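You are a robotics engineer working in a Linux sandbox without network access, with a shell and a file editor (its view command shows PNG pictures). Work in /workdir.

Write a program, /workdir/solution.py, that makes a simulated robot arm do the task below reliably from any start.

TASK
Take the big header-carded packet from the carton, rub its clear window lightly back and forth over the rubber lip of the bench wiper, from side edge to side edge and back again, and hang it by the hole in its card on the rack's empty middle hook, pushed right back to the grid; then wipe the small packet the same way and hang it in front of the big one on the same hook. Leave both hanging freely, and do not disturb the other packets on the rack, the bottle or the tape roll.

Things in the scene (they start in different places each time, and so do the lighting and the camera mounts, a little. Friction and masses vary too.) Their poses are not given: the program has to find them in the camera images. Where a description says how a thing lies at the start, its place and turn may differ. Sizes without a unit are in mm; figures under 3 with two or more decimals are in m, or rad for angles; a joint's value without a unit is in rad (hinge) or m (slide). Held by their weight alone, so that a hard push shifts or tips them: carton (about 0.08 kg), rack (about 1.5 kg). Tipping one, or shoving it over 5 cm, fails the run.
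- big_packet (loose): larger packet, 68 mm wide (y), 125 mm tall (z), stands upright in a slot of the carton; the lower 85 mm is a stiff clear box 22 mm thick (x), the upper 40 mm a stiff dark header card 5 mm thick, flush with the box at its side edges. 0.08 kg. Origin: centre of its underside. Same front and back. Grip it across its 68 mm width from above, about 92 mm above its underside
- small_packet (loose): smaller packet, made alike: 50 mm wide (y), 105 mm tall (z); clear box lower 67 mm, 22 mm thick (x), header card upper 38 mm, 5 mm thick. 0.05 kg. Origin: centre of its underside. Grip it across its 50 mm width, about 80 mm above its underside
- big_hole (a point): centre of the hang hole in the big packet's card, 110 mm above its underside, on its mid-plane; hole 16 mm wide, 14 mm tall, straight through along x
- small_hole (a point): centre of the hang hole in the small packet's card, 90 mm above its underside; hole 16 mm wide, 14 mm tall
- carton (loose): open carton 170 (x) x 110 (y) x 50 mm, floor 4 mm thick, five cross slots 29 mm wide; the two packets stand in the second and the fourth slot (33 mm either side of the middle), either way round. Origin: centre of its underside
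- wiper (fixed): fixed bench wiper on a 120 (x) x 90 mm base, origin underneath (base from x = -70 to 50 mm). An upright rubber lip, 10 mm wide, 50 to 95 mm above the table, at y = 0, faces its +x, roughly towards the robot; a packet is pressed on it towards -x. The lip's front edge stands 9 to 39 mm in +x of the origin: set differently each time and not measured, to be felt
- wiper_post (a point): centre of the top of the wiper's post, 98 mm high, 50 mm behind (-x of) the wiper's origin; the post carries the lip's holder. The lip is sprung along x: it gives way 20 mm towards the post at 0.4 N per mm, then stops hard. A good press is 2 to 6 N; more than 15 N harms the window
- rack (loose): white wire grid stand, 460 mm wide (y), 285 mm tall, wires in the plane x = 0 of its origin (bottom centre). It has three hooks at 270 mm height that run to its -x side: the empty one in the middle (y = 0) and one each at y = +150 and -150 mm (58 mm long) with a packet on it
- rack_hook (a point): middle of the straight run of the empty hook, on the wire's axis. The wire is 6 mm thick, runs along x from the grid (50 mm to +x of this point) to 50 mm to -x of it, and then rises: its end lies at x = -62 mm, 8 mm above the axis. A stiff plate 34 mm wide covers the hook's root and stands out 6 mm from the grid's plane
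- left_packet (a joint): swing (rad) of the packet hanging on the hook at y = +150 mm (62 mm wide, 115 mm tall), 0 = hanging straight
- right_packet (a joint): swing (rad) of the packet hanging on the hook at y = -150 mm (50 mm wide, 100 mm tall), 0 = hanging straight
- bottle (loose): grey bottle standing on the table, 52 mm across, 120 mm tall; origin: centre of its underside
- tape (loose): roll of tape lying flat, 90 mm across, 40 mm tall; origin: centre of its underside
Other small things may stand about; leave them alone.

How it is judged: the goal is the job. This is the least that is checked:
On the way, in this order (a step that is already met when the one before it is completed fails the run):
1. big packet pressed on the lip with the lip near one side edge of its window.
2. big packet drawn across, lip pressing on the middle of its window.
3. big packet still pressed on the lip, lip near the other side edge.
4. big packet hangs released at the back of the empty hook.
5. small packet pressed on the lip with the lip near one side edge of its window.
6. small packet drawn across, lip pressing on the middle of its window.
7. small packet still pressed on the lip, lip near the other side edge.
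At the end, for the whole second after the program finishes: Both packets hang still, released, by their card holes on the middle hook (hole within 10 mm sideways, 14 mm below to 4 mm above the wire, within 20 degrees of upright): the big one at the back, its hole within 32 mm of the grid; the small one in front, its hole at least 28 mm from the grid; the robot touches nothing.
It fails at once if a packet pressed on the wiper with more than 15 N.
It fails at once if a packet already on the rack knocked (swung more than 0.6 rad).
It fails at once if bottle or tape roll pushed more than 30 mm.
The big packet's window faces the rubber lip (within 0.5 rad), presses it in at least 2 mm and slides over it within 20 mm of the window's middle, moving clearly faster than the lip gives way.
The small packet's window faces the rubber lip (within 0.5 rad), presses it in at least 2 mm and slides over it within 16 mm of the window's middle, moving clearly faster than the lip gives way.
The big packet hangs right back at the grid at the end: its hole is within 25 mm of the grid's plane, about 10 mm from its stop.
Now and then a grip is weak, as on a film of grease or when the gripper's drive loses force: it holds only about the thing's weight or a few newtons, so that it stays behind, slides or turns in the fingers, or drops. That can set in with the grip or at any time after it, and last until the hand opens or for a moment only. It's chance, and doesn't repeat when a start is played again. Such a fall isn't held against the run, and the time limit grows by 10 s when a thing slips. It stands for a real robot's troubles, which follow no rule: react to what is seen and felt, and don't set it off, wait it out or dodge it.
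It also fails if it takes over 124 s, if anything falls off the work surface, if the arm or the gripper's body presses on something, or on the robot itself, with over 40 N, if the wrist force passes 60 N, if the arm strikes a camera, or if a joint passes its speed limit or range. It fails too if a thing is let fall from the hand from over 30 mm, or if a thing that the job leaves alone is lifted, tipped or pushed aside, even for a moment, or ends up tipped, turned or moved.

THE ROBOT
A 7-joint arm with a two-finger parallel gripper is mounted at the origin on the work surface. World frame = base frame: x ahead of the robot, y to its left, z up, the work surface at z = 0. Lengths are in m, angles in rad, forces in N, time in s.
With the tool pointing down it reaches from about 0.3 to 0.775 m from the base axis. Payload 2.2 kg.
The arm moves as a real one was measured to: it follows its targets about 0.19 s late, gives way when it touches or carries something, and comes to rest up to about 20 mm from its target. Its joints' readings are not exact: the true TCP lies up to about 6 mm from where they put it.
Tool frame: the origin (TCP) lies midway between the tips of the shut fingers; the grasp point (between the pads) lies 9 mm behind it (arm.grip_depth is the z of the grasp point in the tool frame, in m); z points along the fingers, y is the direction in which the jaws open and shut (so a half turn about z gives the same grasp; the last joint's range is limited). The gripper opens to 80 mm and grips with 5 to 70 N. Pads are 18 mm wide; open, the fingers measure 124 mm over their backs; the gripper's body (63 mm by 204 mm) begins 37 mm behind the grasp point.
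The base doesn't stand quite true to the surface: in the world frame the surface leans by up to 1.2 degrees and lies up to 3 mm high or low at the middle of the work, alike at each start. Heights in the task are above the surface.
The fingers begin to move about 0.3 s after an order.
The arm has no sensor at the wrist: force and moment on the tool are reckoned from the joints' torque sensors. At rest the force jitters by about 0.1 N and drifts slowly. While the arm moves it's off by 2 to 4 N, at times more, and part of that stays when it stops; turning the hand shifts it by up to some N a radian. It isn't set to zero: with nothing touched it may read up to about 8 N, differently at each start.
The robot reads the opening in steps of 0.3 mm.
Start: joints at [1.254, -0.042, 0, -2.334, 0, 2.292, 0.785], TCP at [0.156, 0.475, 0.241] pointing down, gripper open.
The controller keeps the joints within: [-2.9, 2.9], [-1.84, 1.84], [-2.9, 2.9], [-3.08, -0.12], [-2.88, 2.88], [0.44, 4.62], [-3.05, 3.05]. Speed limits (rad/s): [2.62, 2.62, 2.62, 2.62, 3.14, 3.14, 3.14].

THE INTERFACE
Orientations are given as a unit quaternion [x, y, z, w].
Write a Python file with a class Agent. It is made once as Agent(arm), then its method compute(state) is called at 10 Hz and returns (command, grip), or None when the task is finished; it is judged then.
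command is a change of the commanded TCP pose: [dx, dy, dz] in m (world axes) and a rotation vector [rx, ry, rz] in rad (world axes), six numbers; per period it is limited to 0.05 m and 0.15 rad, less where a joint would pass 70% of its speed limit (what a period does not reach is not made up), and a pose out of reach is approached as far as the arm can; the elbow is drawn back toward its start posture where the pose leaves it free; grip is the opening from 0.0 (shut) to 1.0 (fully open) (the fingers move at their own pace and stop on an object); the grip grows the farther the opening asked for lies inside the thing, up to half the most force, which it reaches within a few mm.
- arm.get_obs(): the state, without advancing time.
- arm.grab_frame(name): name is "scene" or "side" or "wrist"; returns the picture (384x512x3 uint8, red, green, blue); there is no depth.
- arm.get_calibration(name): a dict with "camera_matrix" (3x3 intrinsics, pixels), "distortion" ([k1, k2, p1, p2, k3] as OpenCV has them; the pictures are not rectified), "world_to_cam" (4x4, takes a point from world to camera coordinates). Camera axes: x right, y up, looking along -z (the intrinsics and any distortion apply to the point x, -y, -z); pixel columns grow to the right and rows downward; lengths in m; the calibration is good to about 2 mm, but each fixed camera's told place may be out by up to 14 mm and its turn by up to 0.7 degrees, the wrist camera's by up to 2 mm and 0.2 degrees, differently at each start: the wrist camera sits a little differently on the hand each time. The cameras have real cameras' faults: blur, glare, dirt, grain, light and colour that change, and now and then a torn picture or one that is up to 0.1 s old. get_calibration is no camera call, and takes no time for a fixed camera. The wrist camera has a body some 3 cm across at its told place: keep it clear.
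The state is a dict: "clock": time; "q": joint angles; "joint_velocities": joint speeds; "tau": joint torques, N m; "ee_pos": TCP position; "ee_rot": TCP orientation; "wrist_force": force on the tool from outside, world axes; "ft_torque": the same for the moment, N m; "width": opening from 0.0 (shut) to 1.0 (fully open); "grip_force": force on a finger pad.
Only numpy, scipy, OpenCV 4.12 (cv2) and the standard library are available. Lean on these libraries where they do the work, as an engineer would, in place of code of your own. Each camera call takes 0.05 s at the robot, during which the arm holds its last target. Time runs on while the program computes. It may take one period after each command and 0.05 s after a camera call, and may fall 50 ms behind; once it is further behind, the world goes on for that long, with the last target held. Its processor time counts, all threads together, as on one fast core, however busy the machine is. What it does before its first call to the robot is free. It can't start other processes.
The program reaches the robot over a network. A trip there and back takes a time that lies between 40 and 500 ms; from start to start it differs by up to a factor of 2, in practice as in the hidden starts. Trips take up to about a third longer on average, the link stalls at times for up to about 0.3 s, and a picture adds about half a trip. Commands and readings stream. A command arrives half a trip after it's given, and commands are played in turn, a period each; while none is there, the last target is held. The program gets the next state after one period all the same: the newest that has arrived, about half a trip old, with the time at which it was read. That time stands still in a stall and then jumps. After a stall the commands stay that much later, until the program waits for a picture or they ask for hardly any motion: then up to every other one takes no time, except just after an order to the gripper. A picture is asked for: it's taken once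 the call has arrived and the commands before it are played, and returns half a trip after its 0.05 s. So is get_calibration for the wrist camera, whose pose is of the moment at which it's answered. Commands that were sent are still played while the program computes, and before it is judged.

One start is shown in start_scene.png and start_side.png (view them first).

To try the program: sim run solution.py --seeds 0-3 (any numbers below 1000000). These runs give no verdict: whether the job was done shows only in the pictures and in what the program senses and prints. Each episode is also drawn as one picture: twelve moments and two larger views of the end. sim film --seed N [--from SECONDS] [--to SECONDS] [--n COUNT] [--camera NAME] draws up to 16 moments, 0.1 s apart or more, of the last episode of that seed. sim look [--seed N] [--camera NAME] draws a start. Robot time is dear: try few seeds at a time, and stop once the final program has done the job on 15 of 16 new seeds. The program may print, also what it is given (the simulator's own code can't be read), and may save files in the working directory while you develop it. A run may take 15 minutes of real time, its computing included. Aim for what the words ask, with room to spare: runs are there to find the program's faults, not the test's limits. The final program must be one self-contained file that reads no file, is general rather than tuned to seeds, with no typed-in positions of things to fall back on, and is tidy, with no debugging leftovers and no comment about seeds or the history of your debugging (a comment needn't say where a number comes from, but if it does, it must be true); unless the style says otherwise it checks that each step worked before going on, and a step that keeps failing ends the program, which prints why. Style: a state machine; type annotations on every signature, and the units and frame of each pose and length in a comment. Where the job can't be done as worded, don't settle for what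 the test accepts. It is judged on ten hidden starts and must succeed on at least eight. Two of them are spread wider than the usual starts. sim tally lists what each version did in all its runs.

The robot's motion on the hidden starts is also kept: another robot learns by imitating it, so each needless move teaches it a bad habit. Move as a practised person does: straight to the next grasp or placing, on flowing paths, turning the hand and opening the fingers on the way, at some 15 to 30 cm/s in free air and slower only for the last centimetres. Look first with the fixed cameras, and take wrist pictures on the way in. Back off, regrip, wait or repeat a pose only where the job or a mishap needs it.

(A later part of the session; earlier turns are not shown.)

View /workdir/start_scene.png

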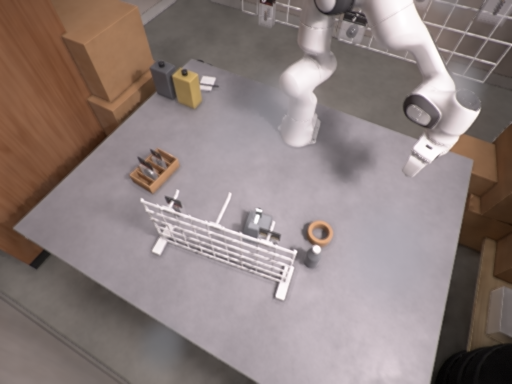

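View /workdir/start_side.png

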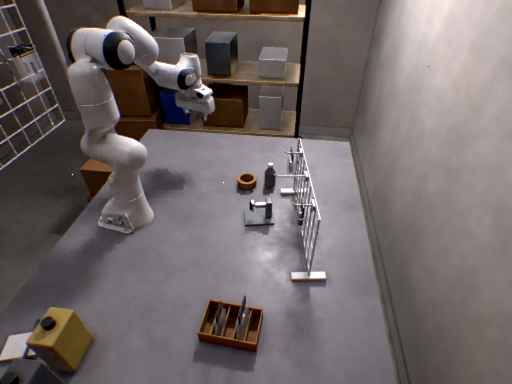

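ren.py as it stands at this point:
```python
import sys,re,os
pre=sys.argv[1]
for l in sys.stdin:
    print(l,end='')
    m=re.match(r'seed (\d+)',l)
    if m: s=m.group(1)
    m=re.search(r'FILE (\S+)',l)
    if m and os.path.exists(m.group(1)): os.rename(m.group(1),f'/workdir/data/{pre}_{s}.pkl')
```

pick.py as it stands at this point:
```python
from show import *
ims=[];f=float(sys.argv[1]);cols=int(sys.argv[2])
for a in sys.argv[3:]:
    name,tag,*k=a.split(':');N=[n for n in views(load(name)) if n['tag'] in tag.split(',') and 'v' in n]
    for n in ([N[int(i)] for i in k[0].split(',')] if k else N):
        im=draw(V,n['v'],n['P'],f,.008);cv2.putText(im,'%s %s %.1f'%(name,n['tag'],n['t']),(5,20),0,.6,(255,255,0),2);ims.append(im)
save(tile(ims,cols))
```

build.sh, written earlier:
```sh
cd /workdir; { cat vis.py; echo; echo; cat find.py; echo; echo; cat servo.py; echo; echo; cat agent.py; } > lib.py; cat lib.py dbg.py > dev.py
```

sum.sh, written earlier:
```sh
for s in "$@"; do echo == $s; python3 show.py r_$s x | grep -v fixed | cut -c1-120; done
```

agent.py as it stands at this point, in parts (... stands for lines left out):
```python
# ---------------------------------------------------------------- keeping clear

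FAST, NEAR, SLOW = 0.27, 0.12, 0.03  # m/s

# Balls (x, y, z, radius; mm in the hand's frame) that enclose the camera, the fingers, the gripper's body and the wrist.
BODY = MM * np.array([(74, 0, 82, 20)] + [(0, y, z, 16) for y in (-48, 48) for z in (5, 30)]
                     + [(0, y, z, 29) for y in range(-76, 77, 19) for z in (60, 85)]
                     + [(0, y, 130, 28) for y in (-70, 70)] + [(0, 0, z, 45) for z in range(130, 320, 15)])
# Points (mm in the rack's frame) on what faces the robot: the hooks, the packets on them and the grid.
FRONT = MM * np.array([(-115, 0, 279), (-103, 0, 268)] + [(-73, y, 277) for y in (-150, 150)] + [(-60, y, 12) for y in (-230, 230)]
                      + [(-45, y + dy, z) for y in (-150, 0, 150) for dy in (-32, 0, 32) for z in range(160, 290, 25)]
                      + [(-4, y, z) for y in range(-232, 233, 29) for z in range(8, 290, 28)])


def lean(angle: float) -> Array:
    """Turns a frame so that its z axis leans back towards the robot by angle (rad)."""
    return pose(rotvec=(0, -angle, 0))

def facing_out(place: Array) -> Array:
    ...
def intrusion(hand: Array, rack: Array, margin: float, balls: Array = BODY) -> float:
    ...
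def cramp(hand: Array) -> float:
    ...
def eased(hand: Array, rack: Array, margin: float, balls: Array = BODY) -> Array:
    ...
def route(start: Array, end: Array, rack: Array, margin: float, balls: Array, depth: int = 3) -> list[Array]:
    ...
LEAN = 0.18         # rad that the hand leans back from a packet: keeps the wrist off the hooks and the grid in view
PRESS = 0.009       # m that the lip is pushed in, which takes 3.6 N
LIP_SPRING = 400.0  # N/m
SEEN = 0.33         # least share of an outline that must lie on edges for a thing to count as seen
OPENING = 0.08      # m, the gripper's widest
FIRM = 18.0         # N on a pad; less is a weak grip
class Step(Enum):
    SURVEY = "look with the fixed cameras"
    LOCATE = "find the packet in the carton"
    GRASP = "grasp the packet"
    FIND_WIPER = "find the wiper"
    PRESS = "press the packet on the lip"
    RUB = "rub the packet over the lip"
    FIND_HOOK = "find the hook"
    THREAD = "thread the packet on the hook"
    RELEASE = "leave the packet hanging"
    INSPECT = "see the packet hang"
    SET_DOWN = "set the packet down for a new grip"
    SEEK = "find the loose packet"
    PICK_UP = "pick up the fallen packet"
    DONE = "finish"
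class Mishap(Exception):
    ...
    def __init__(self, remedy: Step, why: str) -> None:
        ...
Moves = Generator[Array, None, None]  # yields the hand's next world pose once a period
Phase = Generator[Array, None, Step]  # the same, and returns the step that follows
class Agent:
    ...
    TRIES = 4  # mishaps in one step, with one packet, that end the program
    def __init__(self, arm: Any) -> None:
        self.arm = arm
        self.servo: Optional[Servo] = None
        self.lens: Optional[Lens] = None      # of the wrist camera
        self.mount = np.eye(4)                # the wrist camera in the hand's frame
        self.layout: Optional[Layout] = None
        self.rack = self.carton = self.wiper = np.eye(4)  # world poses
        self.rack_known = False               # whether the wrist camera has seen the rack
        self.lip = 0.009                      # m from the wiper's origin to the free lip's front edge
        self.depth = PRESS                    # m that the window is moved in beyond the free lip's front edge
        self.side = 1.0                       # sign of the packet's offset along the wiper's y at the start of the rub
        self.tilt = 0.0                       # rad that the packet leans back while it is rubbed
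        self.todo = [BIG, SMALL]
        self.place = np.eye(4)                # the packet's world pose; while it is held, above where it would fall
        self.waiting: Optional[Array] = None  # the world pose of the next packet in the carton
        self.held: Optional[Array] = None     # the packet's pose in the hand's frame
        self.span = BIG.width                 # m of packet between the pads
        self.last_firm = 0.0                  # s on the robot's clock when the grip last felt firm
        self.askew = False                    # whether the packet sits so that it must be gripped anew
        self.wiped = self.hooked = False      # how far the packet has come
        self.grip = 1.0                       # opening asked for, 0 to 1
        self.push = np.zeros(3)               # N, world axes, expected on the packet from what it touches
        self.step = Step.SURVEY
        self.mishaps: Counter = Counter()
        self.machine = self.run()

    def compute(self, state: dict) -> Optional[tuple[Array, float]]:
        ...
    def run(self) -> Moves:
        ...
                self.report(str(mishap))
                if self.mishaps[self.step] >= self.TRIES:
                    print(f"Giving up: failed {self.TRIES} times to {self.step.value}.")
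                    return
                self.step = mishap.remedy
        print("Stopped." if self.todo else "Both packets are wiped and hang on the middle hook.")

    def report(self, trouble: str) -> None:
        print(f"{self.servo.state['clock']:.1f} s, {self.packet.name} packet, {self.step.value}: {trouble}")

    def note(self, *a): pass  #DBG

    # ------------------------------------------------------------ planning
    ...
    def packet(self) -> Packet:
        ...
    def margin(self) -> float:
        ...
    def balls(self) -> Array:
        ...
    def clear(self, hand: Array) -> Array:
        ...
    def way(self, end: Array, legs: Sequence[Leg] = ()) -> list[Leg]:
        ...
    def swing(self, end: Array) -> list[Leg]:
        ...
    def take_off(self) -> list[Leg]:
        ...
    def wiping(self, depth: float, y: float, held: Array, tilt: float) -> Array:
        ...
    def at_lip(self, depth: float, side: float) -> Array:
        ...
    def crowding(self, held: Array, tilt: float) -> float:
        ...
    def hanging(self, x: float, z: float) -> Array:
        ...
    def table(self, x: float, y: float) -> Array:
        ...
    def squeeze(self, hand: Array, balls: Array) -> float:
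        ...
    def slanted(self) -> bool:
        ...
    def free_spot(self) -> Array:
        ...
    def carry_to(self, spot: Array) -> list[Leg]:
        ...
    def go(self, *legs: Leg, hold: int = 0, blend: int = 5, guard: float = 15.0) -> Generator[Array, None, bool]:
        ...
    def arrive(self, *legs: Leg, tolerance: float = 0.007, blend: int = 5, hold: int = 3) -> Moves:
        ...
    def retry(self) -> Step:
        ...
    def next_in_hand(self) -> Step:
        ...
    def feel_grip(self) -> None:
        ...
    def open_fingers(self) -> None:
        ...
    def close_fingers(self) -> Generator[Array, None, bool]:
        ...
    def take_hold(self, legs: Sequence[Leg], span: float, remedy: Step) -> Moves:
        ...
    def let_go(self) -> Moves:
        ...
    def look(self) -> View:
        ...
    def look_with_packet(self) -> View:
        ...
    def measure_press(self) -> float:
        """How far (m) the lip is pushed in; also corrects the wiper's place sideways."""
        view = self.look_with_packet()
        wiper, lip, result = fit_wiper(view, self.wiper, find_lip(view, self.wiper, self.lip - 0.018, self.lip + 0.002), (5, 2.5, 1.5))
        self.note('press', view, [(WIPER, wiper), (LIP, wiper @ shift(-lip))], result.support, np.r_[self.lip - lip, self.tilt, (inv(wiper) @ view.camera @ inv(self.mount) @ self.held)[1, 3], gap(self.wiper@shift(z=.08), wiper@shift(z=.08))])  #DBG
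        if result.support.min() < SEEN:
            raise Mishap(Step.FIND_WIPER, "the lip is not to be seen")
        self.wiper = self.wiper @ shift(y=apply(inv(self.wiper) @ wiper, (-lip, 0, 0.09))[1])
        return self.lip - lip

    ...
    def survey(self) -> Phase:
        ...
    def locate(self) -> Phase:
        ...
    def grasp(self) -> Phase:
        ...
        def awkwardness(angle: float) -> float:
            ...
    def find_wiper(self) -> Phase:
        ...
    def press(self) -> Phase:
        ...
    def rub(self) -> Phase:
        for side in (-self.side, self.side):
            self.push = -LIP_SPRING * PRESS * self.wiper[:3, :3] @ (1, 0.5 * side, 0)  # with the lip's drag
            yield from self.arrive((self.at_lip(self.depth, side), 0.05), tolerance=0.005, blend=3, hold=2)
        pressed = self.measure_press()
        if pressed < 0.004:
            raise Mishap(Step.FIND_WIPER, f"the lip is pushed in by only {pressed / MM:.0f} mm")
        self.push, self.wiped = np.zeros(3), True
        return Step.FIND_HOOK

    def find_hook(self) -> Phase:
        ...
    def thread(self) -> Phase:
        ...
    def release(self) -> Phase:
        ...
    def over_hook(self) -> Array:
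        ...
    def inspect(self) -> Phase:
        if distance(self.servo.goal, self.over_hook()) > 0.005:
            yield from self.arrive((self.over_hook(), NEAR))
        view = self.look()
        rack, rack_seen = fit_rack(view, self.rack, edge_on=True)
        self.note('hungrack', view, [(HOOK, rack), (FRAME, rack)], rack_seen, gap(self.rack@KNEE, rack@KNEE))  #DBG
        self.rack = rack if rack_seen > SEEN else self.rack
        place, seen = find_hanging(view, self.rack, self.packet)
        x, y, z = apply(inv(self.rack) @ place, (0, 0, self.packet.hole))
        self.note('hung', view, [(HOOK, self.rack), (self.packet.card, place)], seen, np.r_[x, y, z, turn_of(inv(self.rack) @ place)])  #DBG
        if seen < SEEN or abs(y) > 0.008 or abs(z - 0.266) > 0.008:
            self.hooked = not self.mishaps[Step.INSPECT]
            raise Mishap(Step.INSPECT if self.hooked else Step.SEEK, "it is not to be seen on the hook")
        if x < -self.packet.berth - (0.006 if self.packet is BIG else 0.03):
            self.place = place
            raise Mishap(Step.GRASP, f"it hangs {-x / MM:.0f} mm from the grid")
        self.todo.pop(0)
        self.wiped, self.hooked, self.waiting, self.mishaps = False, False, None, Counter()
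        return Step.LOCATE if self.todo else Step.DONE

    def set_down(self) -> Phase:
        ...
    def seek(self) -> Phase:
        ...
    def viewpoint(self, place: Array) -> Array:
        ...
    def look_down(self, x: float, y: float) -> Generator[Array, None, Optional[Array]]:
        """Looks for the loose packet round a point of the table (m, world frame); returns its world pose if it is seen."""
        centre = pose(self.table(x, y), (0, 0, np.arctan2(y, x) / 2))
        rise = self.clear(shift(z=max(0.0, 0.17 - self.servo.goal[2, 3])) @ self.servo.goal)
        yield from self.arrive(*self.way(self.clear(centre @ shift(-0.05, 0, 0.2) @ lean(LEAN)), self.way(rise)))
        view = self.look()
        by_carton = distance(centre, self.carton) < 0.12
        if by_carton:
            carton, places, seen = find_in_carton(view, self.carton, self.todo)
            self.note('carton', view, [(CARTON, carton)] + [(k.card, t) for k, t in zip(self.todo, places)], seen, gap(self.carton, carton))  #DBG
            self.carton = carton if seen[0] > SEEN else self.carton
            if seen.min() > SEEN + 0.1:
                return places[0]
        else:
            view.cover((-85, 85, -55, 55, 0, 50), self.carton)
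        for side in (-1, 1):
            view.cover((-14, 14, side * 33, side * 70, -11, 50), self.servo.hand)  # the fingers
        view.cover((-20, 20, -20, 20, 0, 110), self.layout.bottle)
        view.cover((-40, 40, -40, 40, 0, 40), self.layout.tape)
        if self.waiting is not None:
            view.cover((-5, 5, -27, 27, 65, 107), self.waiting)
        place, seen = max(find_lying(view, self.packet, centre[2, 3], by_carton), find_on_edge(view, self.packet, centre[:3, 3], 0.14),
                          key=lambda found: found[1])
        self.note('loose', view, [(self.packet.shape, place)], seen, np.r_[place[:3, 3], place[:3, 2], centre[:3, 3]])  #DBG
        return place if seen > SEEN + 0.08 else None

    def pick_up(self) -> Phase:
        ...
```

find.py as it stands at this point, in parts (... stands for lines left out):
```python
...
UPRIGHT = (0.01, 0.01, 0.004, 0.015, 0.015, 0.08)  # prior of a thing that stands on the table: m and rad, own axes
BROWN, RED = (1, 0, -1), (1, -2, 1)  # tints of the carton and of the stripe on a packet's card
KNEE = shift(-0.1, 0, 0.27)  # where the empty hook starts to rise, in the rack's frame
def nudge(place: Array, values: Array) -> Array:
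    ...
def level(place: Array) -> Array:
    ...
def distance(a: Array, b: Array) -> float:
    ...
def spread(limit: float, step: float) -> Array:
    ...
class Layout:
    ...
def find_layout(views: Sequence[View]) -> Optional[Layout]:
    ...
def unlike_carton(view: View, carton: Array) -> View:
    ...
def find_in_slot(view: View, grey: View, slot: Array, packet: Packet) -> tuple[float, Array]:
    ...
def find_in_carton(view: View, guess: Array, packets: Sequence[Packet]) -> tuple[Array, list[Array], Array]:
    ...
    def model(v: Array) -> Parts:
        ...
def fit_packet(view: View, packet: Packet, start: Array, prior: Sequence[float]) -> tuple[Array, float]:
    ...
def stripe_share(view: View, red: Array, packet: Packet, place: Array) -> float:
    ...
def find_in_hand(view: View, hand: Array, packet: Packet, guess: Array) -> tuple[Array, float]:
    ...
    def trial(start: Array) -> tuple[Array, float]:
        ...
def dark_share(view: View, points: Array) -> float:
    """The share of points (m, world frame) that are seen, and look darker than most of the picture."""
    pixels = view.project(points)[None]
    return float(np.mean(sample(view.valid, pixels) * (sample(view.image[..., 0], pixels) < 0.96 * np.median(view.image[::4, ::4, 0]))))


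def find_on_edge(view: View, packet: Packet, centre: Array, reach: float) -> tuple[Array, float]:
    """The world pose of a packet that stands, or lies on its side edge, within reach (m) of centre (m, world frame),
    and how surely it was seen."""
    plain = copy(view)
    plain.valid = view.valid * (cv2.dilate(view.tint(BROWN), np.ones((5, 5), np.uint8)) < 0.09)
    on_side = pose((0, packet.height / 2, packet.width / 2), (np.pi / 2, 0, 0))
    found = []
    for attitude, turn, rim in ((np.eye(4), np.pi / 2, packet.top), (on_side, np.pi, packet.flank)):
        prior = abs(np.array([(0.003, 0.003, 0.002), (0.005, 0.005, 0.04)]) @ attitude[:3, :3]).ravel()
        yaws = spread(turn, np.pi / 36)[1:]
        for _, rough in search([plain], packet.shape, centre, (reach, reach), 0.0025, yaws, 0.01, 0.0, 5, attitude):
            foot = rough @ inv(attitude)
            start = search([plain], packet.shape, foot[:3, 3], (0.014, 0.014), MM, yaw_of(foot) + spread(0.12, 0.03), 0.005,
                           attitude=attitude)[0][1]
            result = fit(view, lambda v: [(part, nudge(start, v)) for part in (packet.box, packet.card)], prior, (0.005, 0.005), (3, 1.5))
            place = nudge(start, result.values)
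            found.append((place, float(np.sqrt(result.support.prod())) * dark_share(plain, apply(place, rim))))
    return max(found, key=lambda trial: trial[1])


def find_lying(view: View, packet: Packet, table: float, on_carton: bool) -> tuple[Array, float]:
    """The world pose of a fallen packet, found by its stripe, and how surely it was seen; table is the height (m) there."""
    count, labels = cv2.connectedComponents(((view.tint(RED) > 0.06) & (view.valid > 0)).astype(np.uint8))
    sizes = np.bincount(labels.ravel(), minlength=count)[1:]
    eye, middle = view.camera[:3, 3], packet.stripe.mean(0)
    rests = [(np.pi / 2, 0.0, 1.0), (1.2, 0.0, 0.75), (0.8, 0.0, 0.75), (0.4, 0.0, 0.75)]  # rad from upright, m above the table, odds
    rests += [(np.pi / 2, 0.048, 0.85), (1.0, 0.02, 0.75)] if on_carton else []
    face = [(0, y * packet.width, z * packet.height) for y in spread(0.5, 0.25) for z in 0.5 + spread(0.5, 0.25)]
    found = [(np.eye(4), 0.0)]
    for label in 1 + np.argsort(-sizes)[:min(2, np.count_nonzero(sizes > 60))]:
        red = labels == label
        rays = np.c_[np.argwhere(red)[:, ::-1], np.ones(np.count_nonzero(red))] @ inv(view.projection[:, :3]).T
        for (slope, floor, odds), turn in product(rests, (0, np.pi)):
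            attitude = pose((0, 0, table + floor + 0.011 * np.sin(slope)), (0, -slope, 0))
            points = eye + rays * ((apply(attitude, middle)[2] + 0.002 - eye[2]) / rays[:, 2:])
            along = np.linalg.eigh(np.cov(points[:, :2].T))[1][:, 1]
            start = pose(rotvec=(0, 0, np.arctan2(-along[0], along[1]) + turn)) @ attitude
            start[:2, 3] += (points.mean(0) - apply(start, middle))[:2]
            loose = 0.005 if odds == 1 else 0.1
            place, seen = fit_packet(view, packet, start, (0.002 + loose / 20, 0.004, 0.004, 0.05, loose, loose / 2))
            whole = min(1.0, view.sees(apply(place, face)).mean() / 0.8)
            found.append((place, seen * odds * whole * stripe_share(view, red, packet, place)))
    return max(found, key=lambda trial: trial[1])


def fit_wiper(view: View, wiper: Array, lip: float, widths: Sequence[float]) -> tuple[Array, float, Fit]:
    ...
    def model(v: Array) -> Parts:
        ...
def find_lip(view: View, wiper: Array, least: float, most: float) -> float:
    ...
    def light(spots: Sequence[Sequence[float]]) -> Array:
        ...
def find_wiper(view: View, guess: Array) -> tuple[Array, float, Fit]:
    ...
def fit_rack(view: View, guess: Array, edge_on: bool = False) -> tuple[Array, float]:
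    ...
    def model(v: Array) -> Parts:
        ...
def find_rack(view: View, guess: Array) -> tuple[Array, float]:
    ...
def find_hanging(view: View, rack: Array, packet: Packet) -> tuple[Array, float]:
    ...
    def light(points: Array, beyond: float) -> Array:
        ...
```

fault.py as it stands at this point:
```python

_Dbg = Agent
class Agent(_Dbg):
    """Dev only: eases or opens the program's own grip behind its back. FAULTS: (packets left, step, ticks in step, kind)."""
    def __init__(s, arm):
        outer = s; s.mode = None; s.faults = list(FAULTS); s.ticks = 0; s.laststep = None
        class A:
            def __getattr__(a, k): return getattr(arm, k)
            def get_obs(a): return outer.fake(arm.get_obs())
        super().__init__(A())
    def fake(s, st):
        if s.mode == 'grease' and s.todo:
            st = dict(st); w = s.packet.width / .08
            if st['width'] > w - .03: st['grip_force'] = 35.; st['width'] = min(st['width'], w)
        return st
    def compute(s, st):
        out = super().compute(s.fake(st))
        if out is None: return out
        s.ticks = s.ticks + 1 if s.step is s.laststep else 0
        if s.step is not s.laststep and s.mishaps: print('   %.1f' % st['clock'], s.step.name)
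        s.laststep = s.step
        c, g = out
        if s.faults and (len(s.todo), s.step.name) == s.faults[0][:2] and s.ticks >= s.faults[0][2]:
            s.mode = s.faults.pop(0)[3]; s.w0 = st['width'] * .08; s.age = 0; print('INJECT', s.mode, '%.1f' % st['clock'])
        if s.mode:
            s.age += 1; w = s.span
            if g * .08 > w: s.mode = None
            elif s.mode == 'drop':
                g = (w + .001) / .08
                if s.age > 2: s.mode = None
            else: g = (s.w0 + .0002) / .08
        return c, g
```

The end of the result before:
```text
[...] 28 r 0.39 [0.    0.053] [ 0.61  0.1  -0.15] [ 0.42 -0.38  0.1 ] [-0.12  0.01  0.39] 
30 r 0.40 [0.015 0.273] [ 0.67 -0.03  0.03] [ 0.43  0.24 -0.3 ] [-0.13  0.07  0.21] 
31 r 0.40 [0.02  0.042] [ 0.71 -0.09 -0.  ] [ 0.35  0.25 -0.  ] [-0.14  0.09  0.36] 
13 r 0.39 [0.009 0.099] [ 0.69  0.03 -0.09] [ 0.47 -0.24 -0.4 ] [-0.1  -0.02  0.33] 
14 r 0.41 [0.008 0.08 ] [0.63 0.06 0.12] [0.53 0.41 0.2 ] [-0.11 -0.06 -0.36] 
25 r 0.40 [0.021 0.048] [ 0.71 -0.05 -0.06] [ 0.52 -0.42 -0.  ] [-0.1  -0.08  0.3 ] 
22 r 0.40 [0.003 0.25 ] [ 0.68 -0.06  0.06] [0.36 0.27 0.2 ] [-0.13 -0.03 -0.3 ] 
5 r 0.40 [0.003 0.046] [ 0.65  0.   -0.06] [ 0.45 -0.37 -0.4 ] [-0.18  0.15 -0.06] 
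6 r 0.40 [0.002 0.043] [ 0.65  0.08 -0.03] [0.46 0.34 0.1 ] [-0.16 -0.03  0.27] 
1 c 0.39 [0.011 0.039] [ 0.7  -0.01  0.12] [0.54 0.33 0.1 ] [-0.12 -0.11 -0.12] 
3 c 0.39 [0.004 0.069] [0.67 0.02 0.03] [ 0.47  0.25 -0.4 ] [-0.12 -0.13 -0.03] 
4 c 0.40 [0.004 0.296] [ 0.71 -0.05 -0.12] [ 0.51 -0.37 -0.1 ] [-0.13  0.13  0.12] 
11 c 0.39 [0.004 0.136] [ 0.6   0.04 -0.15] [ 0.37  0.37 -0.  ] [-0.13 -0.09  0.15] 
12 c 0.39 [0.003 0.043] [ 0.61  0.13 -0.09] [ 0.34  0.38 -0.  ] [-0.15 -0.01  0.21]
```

```bash
cd /workdir && python3 - <<'E'
def rep(a,b,n=1):
    global s
    assert s.count(a)>=1,a
    s=s.replace(a,b) if n==0 else s.replace(a,b,n)
s=open('agent.py').read()
rep('def report(self, trouble: str)','def report(self, news: str)'); rep('{self.step.value}: {trouble}','{self.step.value}: {news}')
rep('''        self.push, self.wiped = np.zeros(3), True
''','''        self.report(f"done, with the lip pushed in by {pressed / MM:.0f} mm")
        self.push, self.wiped = np.zeros(3), True
''')
rep('''        self.todo.pop(0)
''','''        self.report(f"done, {-x / MM:.0f} mm from the grid")
        self.todo.pop(0)
''')
rep('''        self.todo = [BIG, SMALL]
''','''        self.todo = [BIG, SMALL]              # the packets still to be hung, the present one first
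''')
open('agent.py','w').write(s)
s=open('vis.py').read()
s='''"""Takes two packets from a carton, rubs each one's window over a bench wiper and hangs them on a rack's middle hook.

The fixed cameras give the rough layout. The wrist camera, by fitting outlines to edges, gives each thing's exact pose, the
packet's pose in the fingers and how far the wiper's lip is pushed in. Agent is the state machine; Servo moves the arm.

Lengths are in m, angles in rad, speeds in m/s and forces in N, unless a comment says mm or px. A "world pose" is in the
robot's base frame; in "a @ shift(...)" the shift is in a's own frame, and in "shift(...) @ a" it is in the world's.
"""
'''+s
open('vis.py','w').write(s)
E
cat >> build.sh <<'E'
grep -v '#DBG' lib.py | cat -s | python3 -c "
import sys,re
s=sys.stdin.read()
s=re.sub(r'\n\n(?=(def |class |@dataclass|# -----))',r'\n\n\n',s)
print(s.rstrip())" > final_raw.py
E
sed -i '$d' build.sh; sed -i '/^grep -v/,$d' build.sh; cat >> build.sh <<'E'
python3 - <<'P'
import re
s=open('lib.py').read()
s=re.sub(r'    def note.*#DBG\n\n','',s)
s=''.join(l for l in s.splitlines(True) if '#DBG' not in l)
open('solution.py','w').write(s.rstrip()+'\n')
P
E
sh build.sh; wc solution.py; awk 'length>130{print FILENAME": "FNR": "length}' solution.py; python3 -m pyflakes solution.py; python3 - <<'E'
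import ast,re,collections
s=open('/workdir/solution.py').read();t=ast.parse(s)
for n in ast.walk(t):
    if isinstance(n,ast.FunctionDef):
        if n.returns is None or any(a.annotation is None and a.arg!='self' for a in n.args.args+([n.args.vararg] if n.args.vararg else [])): print('unannotated',n.name)
w=collections.Counter(re.findall(r'[A-Za-z_]\w*',s))
names={n.name for n in ast.walk(t) if isinstance(n,(ast.FunctionDef,ast.ClassDef))}|{n.id for n in ast.walk(t) if isinstance(n,ast.Name)}|{a.name for n in ast.walk(t) if isinstance(n,(ast.ImportFrom,)) for a in n.names}|{n.attr for n in ast.walk(t) if isinstance(n,ast.Attribute) and isinstance(n.ctx,ast.Store)}
print('once:',[n for n in names if w[n]==1])
E
grep -n -i -e seed -e debug -e note solution.py; sed -n '/^# -* the job/,$p' solution.py | head -330
```

```text
 1455 10715 82010 solution.py
solution.py: 529: 136
solution.py: 546: 138
solution.py: 557: 134
solution.py: 812: 131
solution.py: 1045: 138
solution.py: 1064: 134
solution.py: 1212: 135
solution.py: 1428: 135
once: ['compute', 'release', 'set_down', 'super', 'annotations', 'inspect', 'survey', 'locate', 'getattr', 'find_hook', 'enumerate', 'pick_up', 'Exception', '__post_init__', 'seek']
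743:        """Notes that every command has been played."""
# ---------------------------------------------------------------- the job

LEAN = 0.18         # rad that the hand leans back from a packet: keeps the wrist off the hooks and the grid in view
PRESS = 0.009       # m that the lip is pushed in, which takes 3.6 N
LIP_SPRING = 400.0  # N/m
SEEN = 0.33         # least share of an outline that must lie on edges for a thing to count as seen
OPENING = 0.08      # m, the gripper's widest
FIRM = 18.0         # N on a pad; less is a weak grip


class Step(Enum):
    SURVEY = "look with the fixed cameras"
    LOCATE = "find the packet in the carton"
    GRASP = "grasp the packet"
    FIND_WIPER = "find the wiper"
    PRESS = "press the packet on the lip"
    RUB = "rub the packet over the lip"
    FIND_HOOK = "find the hook"
    THREAD = "thread the packet on the hook"
    RELEASE = "leave the packet hanging"
    INSPECT = "see the packet hang"
    SET_DOWN = "set the packet down for a new grip"
    SEEK = "find the loose packet"
    PICK_UP = "pick up the fallen packet"
    DONE = "finish"


class Mishap(Exception):
    """Breaks off a step and names the one that deals with what went wrong."""

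    def __init__(self, remedy: Step, why: str) -> None:
        super().__init__(why)
        self.remedy = remedy


Moves = Generator[Array, None, None]  # yields the hand's next world pose once a period
Phase = Generator[Array, None, Step]  # the same, and returns the step that follows


class Agent:
    """A state machine: each Step is the method of its name."""
    TRIES = 4  # mishaps in one step, with one packet, that end the program

    def __init__(self, arm: Any) -> None:
        self.arm = arm
        self.servo: Optional[Servo] = None
        self.lens: Optional[Lens] = None      # of the wrist camera
        self.mount = np.eye(4)                # the wrist camera in the hand's frame
        self.layout: Optional[Layout] = None
        self.rack = self.carton = self.wiper = np.eye(4)  # world poses
        self.rack_known = False               # whether the wrist camera has seen the rack
        self.lip = 0.009                      # m from the wiper's origin to the free lip's front edge
        self.depth = PRESS                    # m that the window is moved in beyond the free lip's front edge
        self.side = 1.0                       # sign of the packet's offset along the wiper's y at the start of the rub
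        self.tilt = 0.0                       # rad that the packet leans back while it is rubbed
        self.todo = [BIG, SMALL]              # the packets still to be hung, the present one first
        self.place = np.eye(4)                # the packet's world pose; while it is held, above where it would fall
        self.waiting: Optional[Array] = None  # the world pose of the next packet in the carton
        self.held: Optional[Array] = None     # the packet's pose in the hand's frame
        self.span = BIG.width                 # m of packet between the pads
        self.last_firm = 0.0                  # s on the robot's clock when the grip last felt firm
        self.askew = False                    # whether the packet sits so that it must be gripped anew
        self.wiped = self.hooked = False      # how far the packet has come
        self.grip = 1.0                       # opening asked for, 0 to 1
        self.push = np.zeros(3)               # N, world axes, expected on the packet from what it touches
        self.step = Step.SURVEY
        self.mishaps: Counter = Counter()
        self.machine = self.run()

    def compute(self, state: dict) -> Optional[tuple[Array, float]]:
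        if self.servo is None:
            self.servo = Servo(state, self.arm.grip_depth)
        self.servo.read(state)
        goal = next(self.machine, None)
        if goal is None:
            return None
        weight = 0.0 if self.held is None else 9.81 * self.packet.mass
        return self.servo.command(goal, self.push - (0, 0, weight)), self.grip

    def run(self) -> Moves:
        while self.step is not Step.DONE:
            try:
                self.step = yield from getattr(self, self.step.name.lower())()
            except Mishap as mishap:
                self.mishaps[self.step] += 1
                self.push = np.zeros(3)
                self.report(str(mishap))
                if self.mishaps[self.step] >= self.TRIES:
                    print(f"Giving up: failed {self.TRIES} times to {self.step.value}.")
                    return
                self.step = mishap.remedy
        print("Stopped." if self.todo else "Both packets are wiped and hang on the middle hook.")

    def report(self, news: str) -> None:
        print(f"{self.servo.state['clock']:.1f} s, {self.packet.name} packet, {self.step.value}: {news}")

    # ------------------------------------------------------------ planning

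    @property
    def packet(self) -> Packet:
        return self.todo[0]

    @property
    def margin(self) -> float:
        """Room (m) to leave the rack."""
        return 0.015 if self.rack_known else 0.025

    def balls(self) -> Array:
        """BODY and the packet in the hand."""
        if self.held is None:
            return BODY
        side = self.packet.width / 2 - 0.01
        centres = [(0, y, z) for y in (-side, 0, side) for z in np.linspace(0.01, self.packet.height - 0.01, 6)]
        return np.vstack([BODY, np.c_[apply(self.held, centres), np.full(len(centres), 0.015)]])

    def clear(self, hand: Array) -> Array:
        return eased(hand, self.rack, self.margin, self.balls())

    def way(self, end: Array, legs: Sequence[Leg] = ()) -> list[Leg]:
        """The legs given, followed by fast ones through free air to a world pose of the hand."""
        start = legs[-1][0] if legs else self.servo.goal
        return [*legs, *((via, FAST) for via in route(start, end, self.rack, self.margin, self.balls()))]

    def swing(self, end: Array) -> list[Leg]:
        """As way, for the empty hand; a wide swing keeps to an arc, since one close to the base winds the arm up."""
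        start = self.servo.goal
        first, last = (np.arctan2(hand[1, 3], hand[0, 3]) for hand in (start, end))
        if abs(last - first) < 1.1:
            return self.way(end)
        for height in (0.23, 0.33):
            vias = [moved(start, share * gap(start, end)) for share in (0.3, 0.5, 0.7)]
            for via, bearing in zip(vias, first + (last - first) * np.array([0.3, 0.5, 0.7])):
                via[:3, 3] = 0.43 * np.cos(bearing), 0.43 * np.sin(bearing), height
            if not any(intrusion(via, self.rack, self.margin) for via in vias):
                break
        legs: list[Leg] = []
        for via in vias + [end]:
            legs = self.way(self.clear(via), legs)
        return legs

    def take_off(self) -> list[Leg]:
        """Legs that take the packet off the lip or out of the carton, and up above the things on the table."""
        start, legs = self.servo.goal, []
        height = (start @ self.held)[2, 3]
        if height > 0.125:
            return legs
        if height > 0.012 and distance(start, self.wiper @ shift(-self.lip)) < 0.06:
            start = pose(-0.024 * self.wiper[:3, 0]) @ start
            legs = [(shift(z=0.01) @ start, NEAR)]
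        elif height < 0.055:
            legs = [(shift(z=0.06 - height) @ start, 0.15)]
        return self.way(self.clear(shift(z=0.135 - height) @ start), legs)

    def wiping(self, depth: float, y: float, held: Array, tilt: float) -> Array:
        """The hand's world pose with the window depth m beyond the free lip's edge and its middle y m beside it."""
        lip_foot = self.wiper @ shift(depth - self.lip, y, 0.055)
        below_middle = 0.0175 - min(0.008, 0.1 * tilt)  # m; a leaning window rests on the lip's foot
        return lip_foot @ lean(tilt) @ shift(-0.011, 0, below_middle - self.packet.window / 2) @ inv(held)

    def at_lip(self, depth: float, side: float) -> Array:
        """The hand's world pose with the lip near one side edge of the window (side is 1 or -1)."""
        return self.wiping(depth, side * (self.packet.width / 2 - 0.005), self.held, self.tilt)

    def crowding(self, held: Array, tilt: float) -> float:
        """How far (m) rubbing the packet, held so and tilted so, would bring the hand too near the rack."""
        return max(intrusion(self.wiping(PRESS, y, held, tilt), self.rack, 0.018) for y in spread(0.03, 0.015))

    def hanging(self, x: float, z: float) -> Array:
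        """The hand's world pose with the packet upright and its hole at (x, 0, z) m in the rack's frame."""
        return self.rack @ shift(x, 0, z - self.packet.hole) @ inv(self.held)

    def table(self, x: float, y: float) -> Array:
        """The world point (m) of the table at x and y, on a plane through the things that stand on it."""
        feet = np.array([place[:3, 3] for place in (self.carton, self.wiper, self.rack)])
        slope = np.linalg.lstsq(np.vstack([feet[:, :2] - feet[:, :2].mean(0), 0.15 * np.eye(2)]),
                                np.r_[feet[:, 2] - feet[:, 2].mean(), 0, 0], rcond=None)[0]
        return np.array([x, y, feet[:, 2].mean() + slope @ ((x, y) - feet[:, :2].mean(0))])

    def squeeze(self, hand: Array, balls: Array) -> float:
        """How deep (m) the hand, at this world pose, would reach into the room left round the rack and the other things."""
        things = [(self.wiper @ shift(0.01), 0.075, 0.01), (self.wiper @ shift(-0.01), 0.03, 0.1), (self.wiper @ shift(0.045), 0.03, 0.1),
                  (self.layout.tape, 0.055, 0.04), (self.layout.bottle, 0.04, 0.12)]  # world pose, radius, height
        things += [(self.carton @ shift(x), 0.075, 0.05) for x in (-0.035, 0.035)]
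        things += [] if self.waiting is None else [(self.waiting, 0.03, 0.11)]
        centres = apply(hand, balls[:, :3])
        depth = intrusion(hand, self.rack, self.margin, balls)
        for place, radius, height in things:
            inside = np.minimum(radius - np.linalg.norm(centres[:, :2] - place[:2, 3], axis=1), height - centres[:, 2])
            depth = max(depth, np.max(inside + balls[:, 3] + 0.008))
        return depth

    def slanted(self) -> bool:
        """Whether the packet is held as it was picked up from lying."""
        return self.held[2, 2] < 0.7

    def free_spot(self) -> Array:
        """A world pose on the table, near by, at which the held packet can be stood and then grasped anew."""
        here, balls = self.servo.goal, self.balls()
        yaws = spread(np.pi, np.pi / 6)[1:] if self.slanted() else [yaw_of(here)]
        spots = [pose(self.table(x, y), (0, 0, yaw)) for x in np.arange(0.36, 0.57, 0.04) for y in spread(0.32, 0.04) for yaw in yaws]
        spots.sort(key=lambda spot: np.linalg.norm(gap(here, spot @ inv(self.held)) * (1, 1, 1, 0.1, 0.1, 0.1))
                   + 2 * max(0.0, 0.43 - np.linalg.norm(spot[:2, 3])))
        rehearsals, least = 0, min(0.08, self.servo.leeway([(shift(z=0.002) @ here, NEAR)]) - 0.03)
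        for spot in spots:
            hand, regrasp = spot @ inv(self.held), facing_out(spot) @ shift(z=self.packet.grasp) @ lean(0.1)
            if rehearsals < 25 and cramp(hand) + cramp(regrasp) + self.squeeze(hand, balls) + self.squeeze(regrasp, BODY) == 0:
                rehearsals += 1
                if self.servo.leeway(self.carry_to(spot) + [(hand, NEAR)]) > least:
                    return spot
        raise Mishap(Step.DONE, "there is no free place for it")

    def carry_to(self, spot: Array) -> list[Leg]:
        """Legs that bring the packet upright to a little above a world pose on the table."""
        here, low = self.servo.goal, shift(z=0.025) @ spot @ inv(self.held)
        straight = [moved(here, share * gap(here, low)) for share in (0.3, 0.5, 0.7)]
        if here[2, 3] > 0.08 and not any(self.squeeze(hand, self.balls()) for hand in straight):
            return [(low, NEAR)]
        height = max(here[2, 3], 0.22)
        legs = self.way(self.clear(shift(z=height - low[2, 3]) @ low), self.way(self.clear(shift(z=height - here[2, 3]) @ here)))
        return [(hand, 0.18) for hand, _ in self.way(low, legs)]

    # ------------------------------------------------------------ moving and sensing

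    def go(self, *legs: Leg, hold: int = 0, blend: int = 5, guard: float = 15.0) -> Generator[Array, None, bool]:
        """Moves through legs and holds the last for some periods; gives way and returns False if met by guard N."""
        servo = self.servo
        path = flow(servo.goal, legs, blend) if legs else [servo.goal]
        resting = np.array(servo.state["wrist_force"])
        for goal in chain(servo.pace(path), [path[-1]] * hold):
            self.feel_grip()
            force = servo.state["wrist_force"]
            if max(np.linalg.norm(force - resting), np.linalg.norm(force - servo.unloaded) - 7.0) > guard:
                servo.give_way()
                yield from [servo.goal] * 5
                return False
            resting += 0.04 * (force - resting)  # the reading drifts as the arm moves
            yield goal
        return True

    def arrive(self, *legs: Leg, tolerance: float = 0.007, blend: int = 5, hold: int = 3) -> Moves:
        """Moves through legs, and waits a little if the hand is not yet within tolerance (m) of their end."""
        if not (yield from self.go(*legs, hold=hold, blend=blend)):
            raise Mishap(self.retry(), "the hand met something on the way")
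        servo = self.servo
        for waited in range(30):
            miss = np.linalg.norm(gap(servo.hand, servo.goal) * (1, 1, 1, 0.08, 0.08, 0.08))
            if miss < tolerance or (miss < 0.012 and waited >= 10):
                return
            if miss > 0.012 and waited in (7, 18) and np.linalg.norm(servo.speed[:3]) < 0.04 and not self.push.any():
                servo.realign()
            if not (yield from self.go(hold=1)):
                break
        raise Mishap(self.retry(), f"the hand stays {miss / MM:.0f} mm from where it should be")

    def retry(self) -> Step:
        """The step from which the present one can be tried again."""
        if self.step is Step.RELEASE and self.held is None:
            return Step.INSPECT
        return Step.FIND_WIPER if self.step in (Step.PRESS, Step.RUB) else self.step

    def next_in_hand(self) -> Step:
        """The step that the packet in the hand is due for."""
        return Step.RELEASE if self.hooked else Step.FIND_HOOK if self.wiped else Step.FIND_WIPER

    def feel_grip(self) -> None:
        if self.held is None or self.hooked:
            return
        state = self.servo.state
        closed = self.span - state["width"] * OPENING  # m that the fingers have gone beyond the packet's sides
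        if closed < 0.003 and state["grip_force"] > 0.5:
            self.place = pose(0.15 * self.servo.speed[:3]) @ self.servo.hand @ self.held
        if closed > 0.008:
            self.held = None
            raise Mishap(Step.SEEK, "it slipped out of the fingers")
        if state["grip_force"] > FIRM:
            self.last_firm = state["clock"]
        if state["clock"] - self.last_firm > 0.25 and self.step not in (Step.SET_DOWN, Step.THREAD):
            raise Mishap(Step.SET_DOWN, f"the grip has weakened to {state['grip_force']:.0f} N")

    def open_fingers(self) -> None:
        self.grip, self.held = min(1.0, (self.span + 0.022) / OPENING), None

    def close_fingers(self) -> Generator[Array, None, bool]:
        """Shuts the fingers, and opens them again unless they grip the packet firmly; returns whether they met it."""
        self.grip, met = (self.span - 0.02) / OPENING, np.inf
        for _ in range(18):
            yield self.servo.goal
            state = self.servo.state
            if abs(state["width"] * OPENING - self.span) < 0.004:
                if state["grip_force"] > FIRM:
                    self.held, self.askew, self.last_firm = inv(self.servo.hand) @ self.place, False, state["clock"]
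                    return True
                met = min(met, state["clock"])
                if state["clock"] - met > 0.4:
                    break
        self.report(f"the fingers hold {state['width'] * OPENING / MM:.0f} mm with {state['grip_force']:.0f} N")
        yield from self.let_go()
        return abs(state["width"] * OPENING - self.span) < 0.004

    def take_hold(self, legs: Sequence[Leg], span: float, remedy: Step) -> Moves:
        """Goes in along legs with the fingers open and shuts them on the packet, which is span m across there."""
        self.span = span
        self.open_fingers()
        why = "the fingers met something on the way in"
        if (yield from self.go(*legs, guard=8.0)):
            yield from self.arrive(tolerance=0.005, hold=0)
            if (yield from self.close_fingers()) and self.held is None:
                yield from self.close_fingers()
            if self.held is not None:
                return
            why = "there is no firm grip"
        yield from self.go((self.servo.goal @ shift(z=0.05), NEAR), guard=np.inf)
        raise Mishap(remedy, why)

    def let_go(self) -> Moves:
        self.open_fingers()
        for _ in range(25):
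            yield self.servo.goal
            if self.servo.state["width"] * OPENING > self.span + 0.002:
                return
        raise Mishap(Step.DONE, "the fingers do not open")

    def look(self) -> View:
        """A wrist picture; the hand may still be creeping, and the picture is older than the state that follows it."""
        picture = self.arm.grab_frame("wrist")
        self.servo.read(self.arm.get_obs())
        self.servo.rested()
        return View(picture, self.lens, moved(self.servo.hand, -0.15 * self.servo.speed) @ self.mount)

    def look_with_packet(self) -> View:
```

```bash
cd /workdir && python3 - <<'E'
def rep(a,b,n=1):
    global s
    assert s.count(a)>=1,a
    s=s.replace(a,b) if n==0 else s.replace(a,b,n)
s=open('agent.py').read()
rep('''            if abs(state["width"] * OPENING - self.span) < 0.004:
                if state["grip_force"] > FIRM:
                    self.held, self.askew, self.last_firm = inv(self.servo.hand) @ self.place, False, state["clock"]
                    return True
                met = min(met, state["clock"])
                if state["clock"] - met > 0.4:
                    break
''','''            on_it = abs(state["width"] * OPENING - self.span) < 0.004
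            if on_it and state["grip_force"] > FIRM:
                self.held, self.askew, self.last_firm = inv(self.servo.hand) @ self.place, False, state["clock"]
                return True
            since = min(since, state["clock"]) if on_it else np.inf
            if state["clock"] - since > 0.4:
                break
''')
rep('''self.grip, met = (self.span - 0.02) / OPENING, np.inf''','''self.grip, since = (self.span - 0.02) / OPENING, np.inf''')
rep('''        return abs(state["width"] * OPENING - self.span) < 0.004

''','''        return on_it

''')
rep('''        things = [(self.wiper @ shift(0.01), 0.075, 0.01), (self.wiper @ shift(-0.01), 0.03, 0.1), (self.wiper @ shift(0.045), 0.03, 0.1),
                  (self.layout.tape, 0.055, 0.04), (self.layout.bottle, 0.04, 0.12)]  # world pose, radius, height
''','''        things = [(self.layout.tape, 0.055, 0.04), (self.layout.bottle, 0.04, 0.12)]  # world pose, radius and height in m
        things += [(self.wiper @ shift(0.01), 0.075, 0.01)] + [(self.wiper @ shift(x), 0.03, 0.1) for x in (-0.01, 0.045)]
''')
rep('''        spots = [pose(self.table(x, y), (0, 0, yaw)) for x in np.arange(0.36, 0.57, 0.04) for y in spread(0.32, 0.04) for yaw in yaws]''','''        spots = [pose(self.table(x, y), (0, 0, yaw))
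                 for x, y, yaw in product(np.arange(0.36, 0.57, 0.04), spread(0.32, 0.04), yaws)]''')
rep('''        wiper, lip, result = fit_wiper(view, self.wiper, find_lip(view, self.wiper, self.lip - 0.018, self.lip + 0.002), (5, 2.5, 1.5))''','''        rough = find_lip(view, self.wiper, self.lip - 0.018, self.lip + 0.002)
        wiper, lip, result = fit_wiper(view, self.wiper, rough, (5, 2.5, 1.5))''')
rep('''        place, seen = max(find_lying(view, self.packet, centre[2, 3], by_carton), find_on_edge(view, self.packet, centre[:3, 3], 0.14),
                          key=lambda found: found[1])''','''        place, seen = max(find_lying(view, self.packet, centre[2, 3], by_carton),
                          find_on_edge(view, self.packet, centre[:3, 3], 0.14), key=lambda found: found[1])''')
rep('''    def clear(self, hand: Array) -> Array:
''','''    def clear(self, hand: Array) -> Array:
        """The nearby world pose of the hand that keeps it, and what it holds, clear of the rack."""
''')
rep('''    def feel_grip(self) -> None:
''','''    def feel_grip(self) -> None:
        """Raises a Mishap if the packet has left the fingers or the grip has lost its force."""
''')
rep('''(x, y, z, radius; mm in the hand's frame) that enclose the camera, the fingers, the gripper's body and the wrist.''','''(x, y, z, radius; mm in the hand's frame) that enclose the camera, fingers, gripper's body and wrist.''')
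rep('''        """BODY and the packet in the hand."""''','''        """BODY and the packet in the hand: centres and radii, m in the hand's frame."""''')
rep('''FRONT = MM * np.array([(-115, 0, 279), (-103, 0, 268)] + [(-73, y, 277) for y in (-150, 150)] + [(-60, y, 12) for y in (-230, 230)]
''','''FRONT = MM * np.array([(-115, 0, 279), (-103, 0, 268)] + [(-73, y, 277) for y in (-150, 150)]
                      + [(-60, y, 12) for y in (-230, 230)]
''')
open('agent.py','w').write(s)
s=open('find.py').read()
rep('''    return float(np.mean(sample(view.valid, pixels) * (sample(view.image[..., 0], pixels) < 0.96 * np.median(view.image[::4, ::4, 0]))))''','''    dark = sample(view.image[..., 0], pixels) < 0.96 * np.median(view.image[::4, ::4, 0])
    return float(np.mean(dark * sample(view.valid, pixels)))''')
rep('''            result = fit(view, lambda v: [(part, nudge(start, v)) for part in (packet.box, packet.card)], prior, (0.005, 0.005), (3, 1.5))''','''            result = fit(view, lambda v: [(part, nudge(start, v)) for part in (packet.box, packet.card)], prior,
                         (0.005, 0.005), (3, 1.5))''')
rep('''    rests = [(np.pi / 2, 0.0, 1.0), (1.2, 0.0, 0.75), (0.8, 0.0, 0.75), (0.4, 0.0, 0.75)]  # rad from upright, m above the table, odds''','''    rests = [(np.pi / 2, 0.0, 1.0)] + [(slope, 0.0, 0.75) for slope in (1.2, 0.8, 0.4)]  # rad from upright, m up, odds''')
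open('find.py','w').write(s)
s=open('fault.py').read()
rep("        return st\n","        if s.mode == 'fakeweak': st = dict(st); st['grip_force'] = min(st['grip_force'], 3.)\n        return st\n")
rep("            else: g = (s.w0","            elif s.mode == 'fakeweak': pass\n            elif s.mode == 'slack':\n                g = (w - .0002) / .08\n                if s.age > 5: s.mode = None\n            else: g = (s.w0")
rep("            if g * .08 > w: s.mode = None","            if s.mode == 'fakeweak' and g * .08 < w: s.shut = True\n            if g * .08 > w and (s.mode != 'fakeweak' or getattr(s, 'shut', 0)): s.mode = None")
open('fault.py','w').write(s)
E
sh build.sh; . ./mk.sh
mk fa.py "[(2,'GRASP',3,'fakeweak'),(2,'RELEASE',1,'drop'),(1,'FIND_WIPER',12,'slack')]"
(sim run fa.py --seeds 32 | python3 ren.py r | grep -v -e FILE -e printed -e drawn) ; sh sum.sh 32 | grep -e == -e loose -e plan -e grasped -e hung; python3 pick.py 1 4 r_32:loose,hung
```

View /workdir/m.png

```text
seed 32: ran (99.97 s, 3.45 s of it while the program computed)
  peaks (forces smoothed over 0.04 s; joint_speed as a share of its limit): {'wrist_N': 6.86, 'joint_speed': 0.69}
    INJECT fakeweak 6.7
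    9.7 s, big packet, grasp the packet: the fingers hold 67 mm with 3 N
    20.7 s, big packet, rub the packet over the lip: done, with the lip pushed in by 7 mm
    INJECT drop 28.2
    33.3 s, big packet, see the packet hang: it hangs 77 mm from the grid
       32.9 GRASP
       35.9 RELEASE
    41.2 s, big packet, see the packet hang: done, 17 mm from the grid
    INJECT slack 48.0
    48.8 s, small packet, find the wiper: the grip has weakened to 0 N
       48.8 SET_DOWN
    49.8 s, small packet, set the packet down for a new grip: it slipped out of the fingers
       49.3 SEEK
       57.3 PICK_UP
       64.6 SET_DOWN
       71.7 SEEK
       75.0 GRASP
       79.8 FIND_WIPER
       81.8 PRESS
       84.4 RUB
    88.1 s, small packet, rub the packet over the lip: done, with the lip pushed in by 9 mm
       87.6 FIND_HOOK
       90.3 THREAD
       93.5 RELEASE
    98.4 s, small packet, see the packet hang: done, 58 mm from the grid
    Both packets are wiped and hang on the middle hook.
1 run
== 32
 11.2 grasped  [258.1   0.4  -0.5  -0.1  -0.9   1.9   1.4]
 33.3 hungrack sup [0.57] [-0.3 -0.3 -0.9  0.3 -0.  -0.7]
 33.3 hung sup [0.91] [-77.2   0.7 263.8  -8.6   7.3 -10.8]
 35.9 grasped  [179.2   0.9   0.2  -1.2  -1.2   0.8   0.4]
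 41.2 hungrack sup [0.58] [ 0.   0.2  0.4  0.4 -0.  -1.5]
 41.2 hung sup [0.76] [-17.3   0.4 263.4  -5.7   2.    6.6]
 46.8 grasped  [259.9   0.6  -0.5   0.2   2.5  -0.    1.7]
 51.5 loose sup [0.34] [ 495.2  -81.6   22.6 -255.3  966.9   -0.   493.1 -168.2   -2.5]
 53.5 loose sup [0.3] [ 658.4 -222.4   -2.5   -4.2    2.3 1000.   623.1 -168.2   -1.1]
 55.7 loose sup [0.55] [ 486.5  -54.4   22.5 -227.9  973.7    0.3  553.1    1.8   -2. ]
 57.8 loose sup [0.51] [ 490.4  -52.8   21.7 -246.9  969.1   -0.3  417.6   -1.7   -3.5]
 57.8 plan  [123.  123.   13.1  15.2   0. ]
 63.8 grasped  [875.5   1.2   0.6   0.2   1.5  -1.   -4.1]
 75.4 loose sup [0.74] [ 440.9   -4.6   -2.5    4.    -1.5 1000.   385.     0.    -3.8]
 79.8 grasped  [257.8   5.2   1.1   2.9   0.6   2.2  -6.6]
 98.4 hungrack sup [0.62] [-0.2  0.2  0.1  0.6  0.3 -2.7]
 98.4 hung sup [0.82] [-58.1  -0.5 263.6   4.4  -5.5  -8.6]
```

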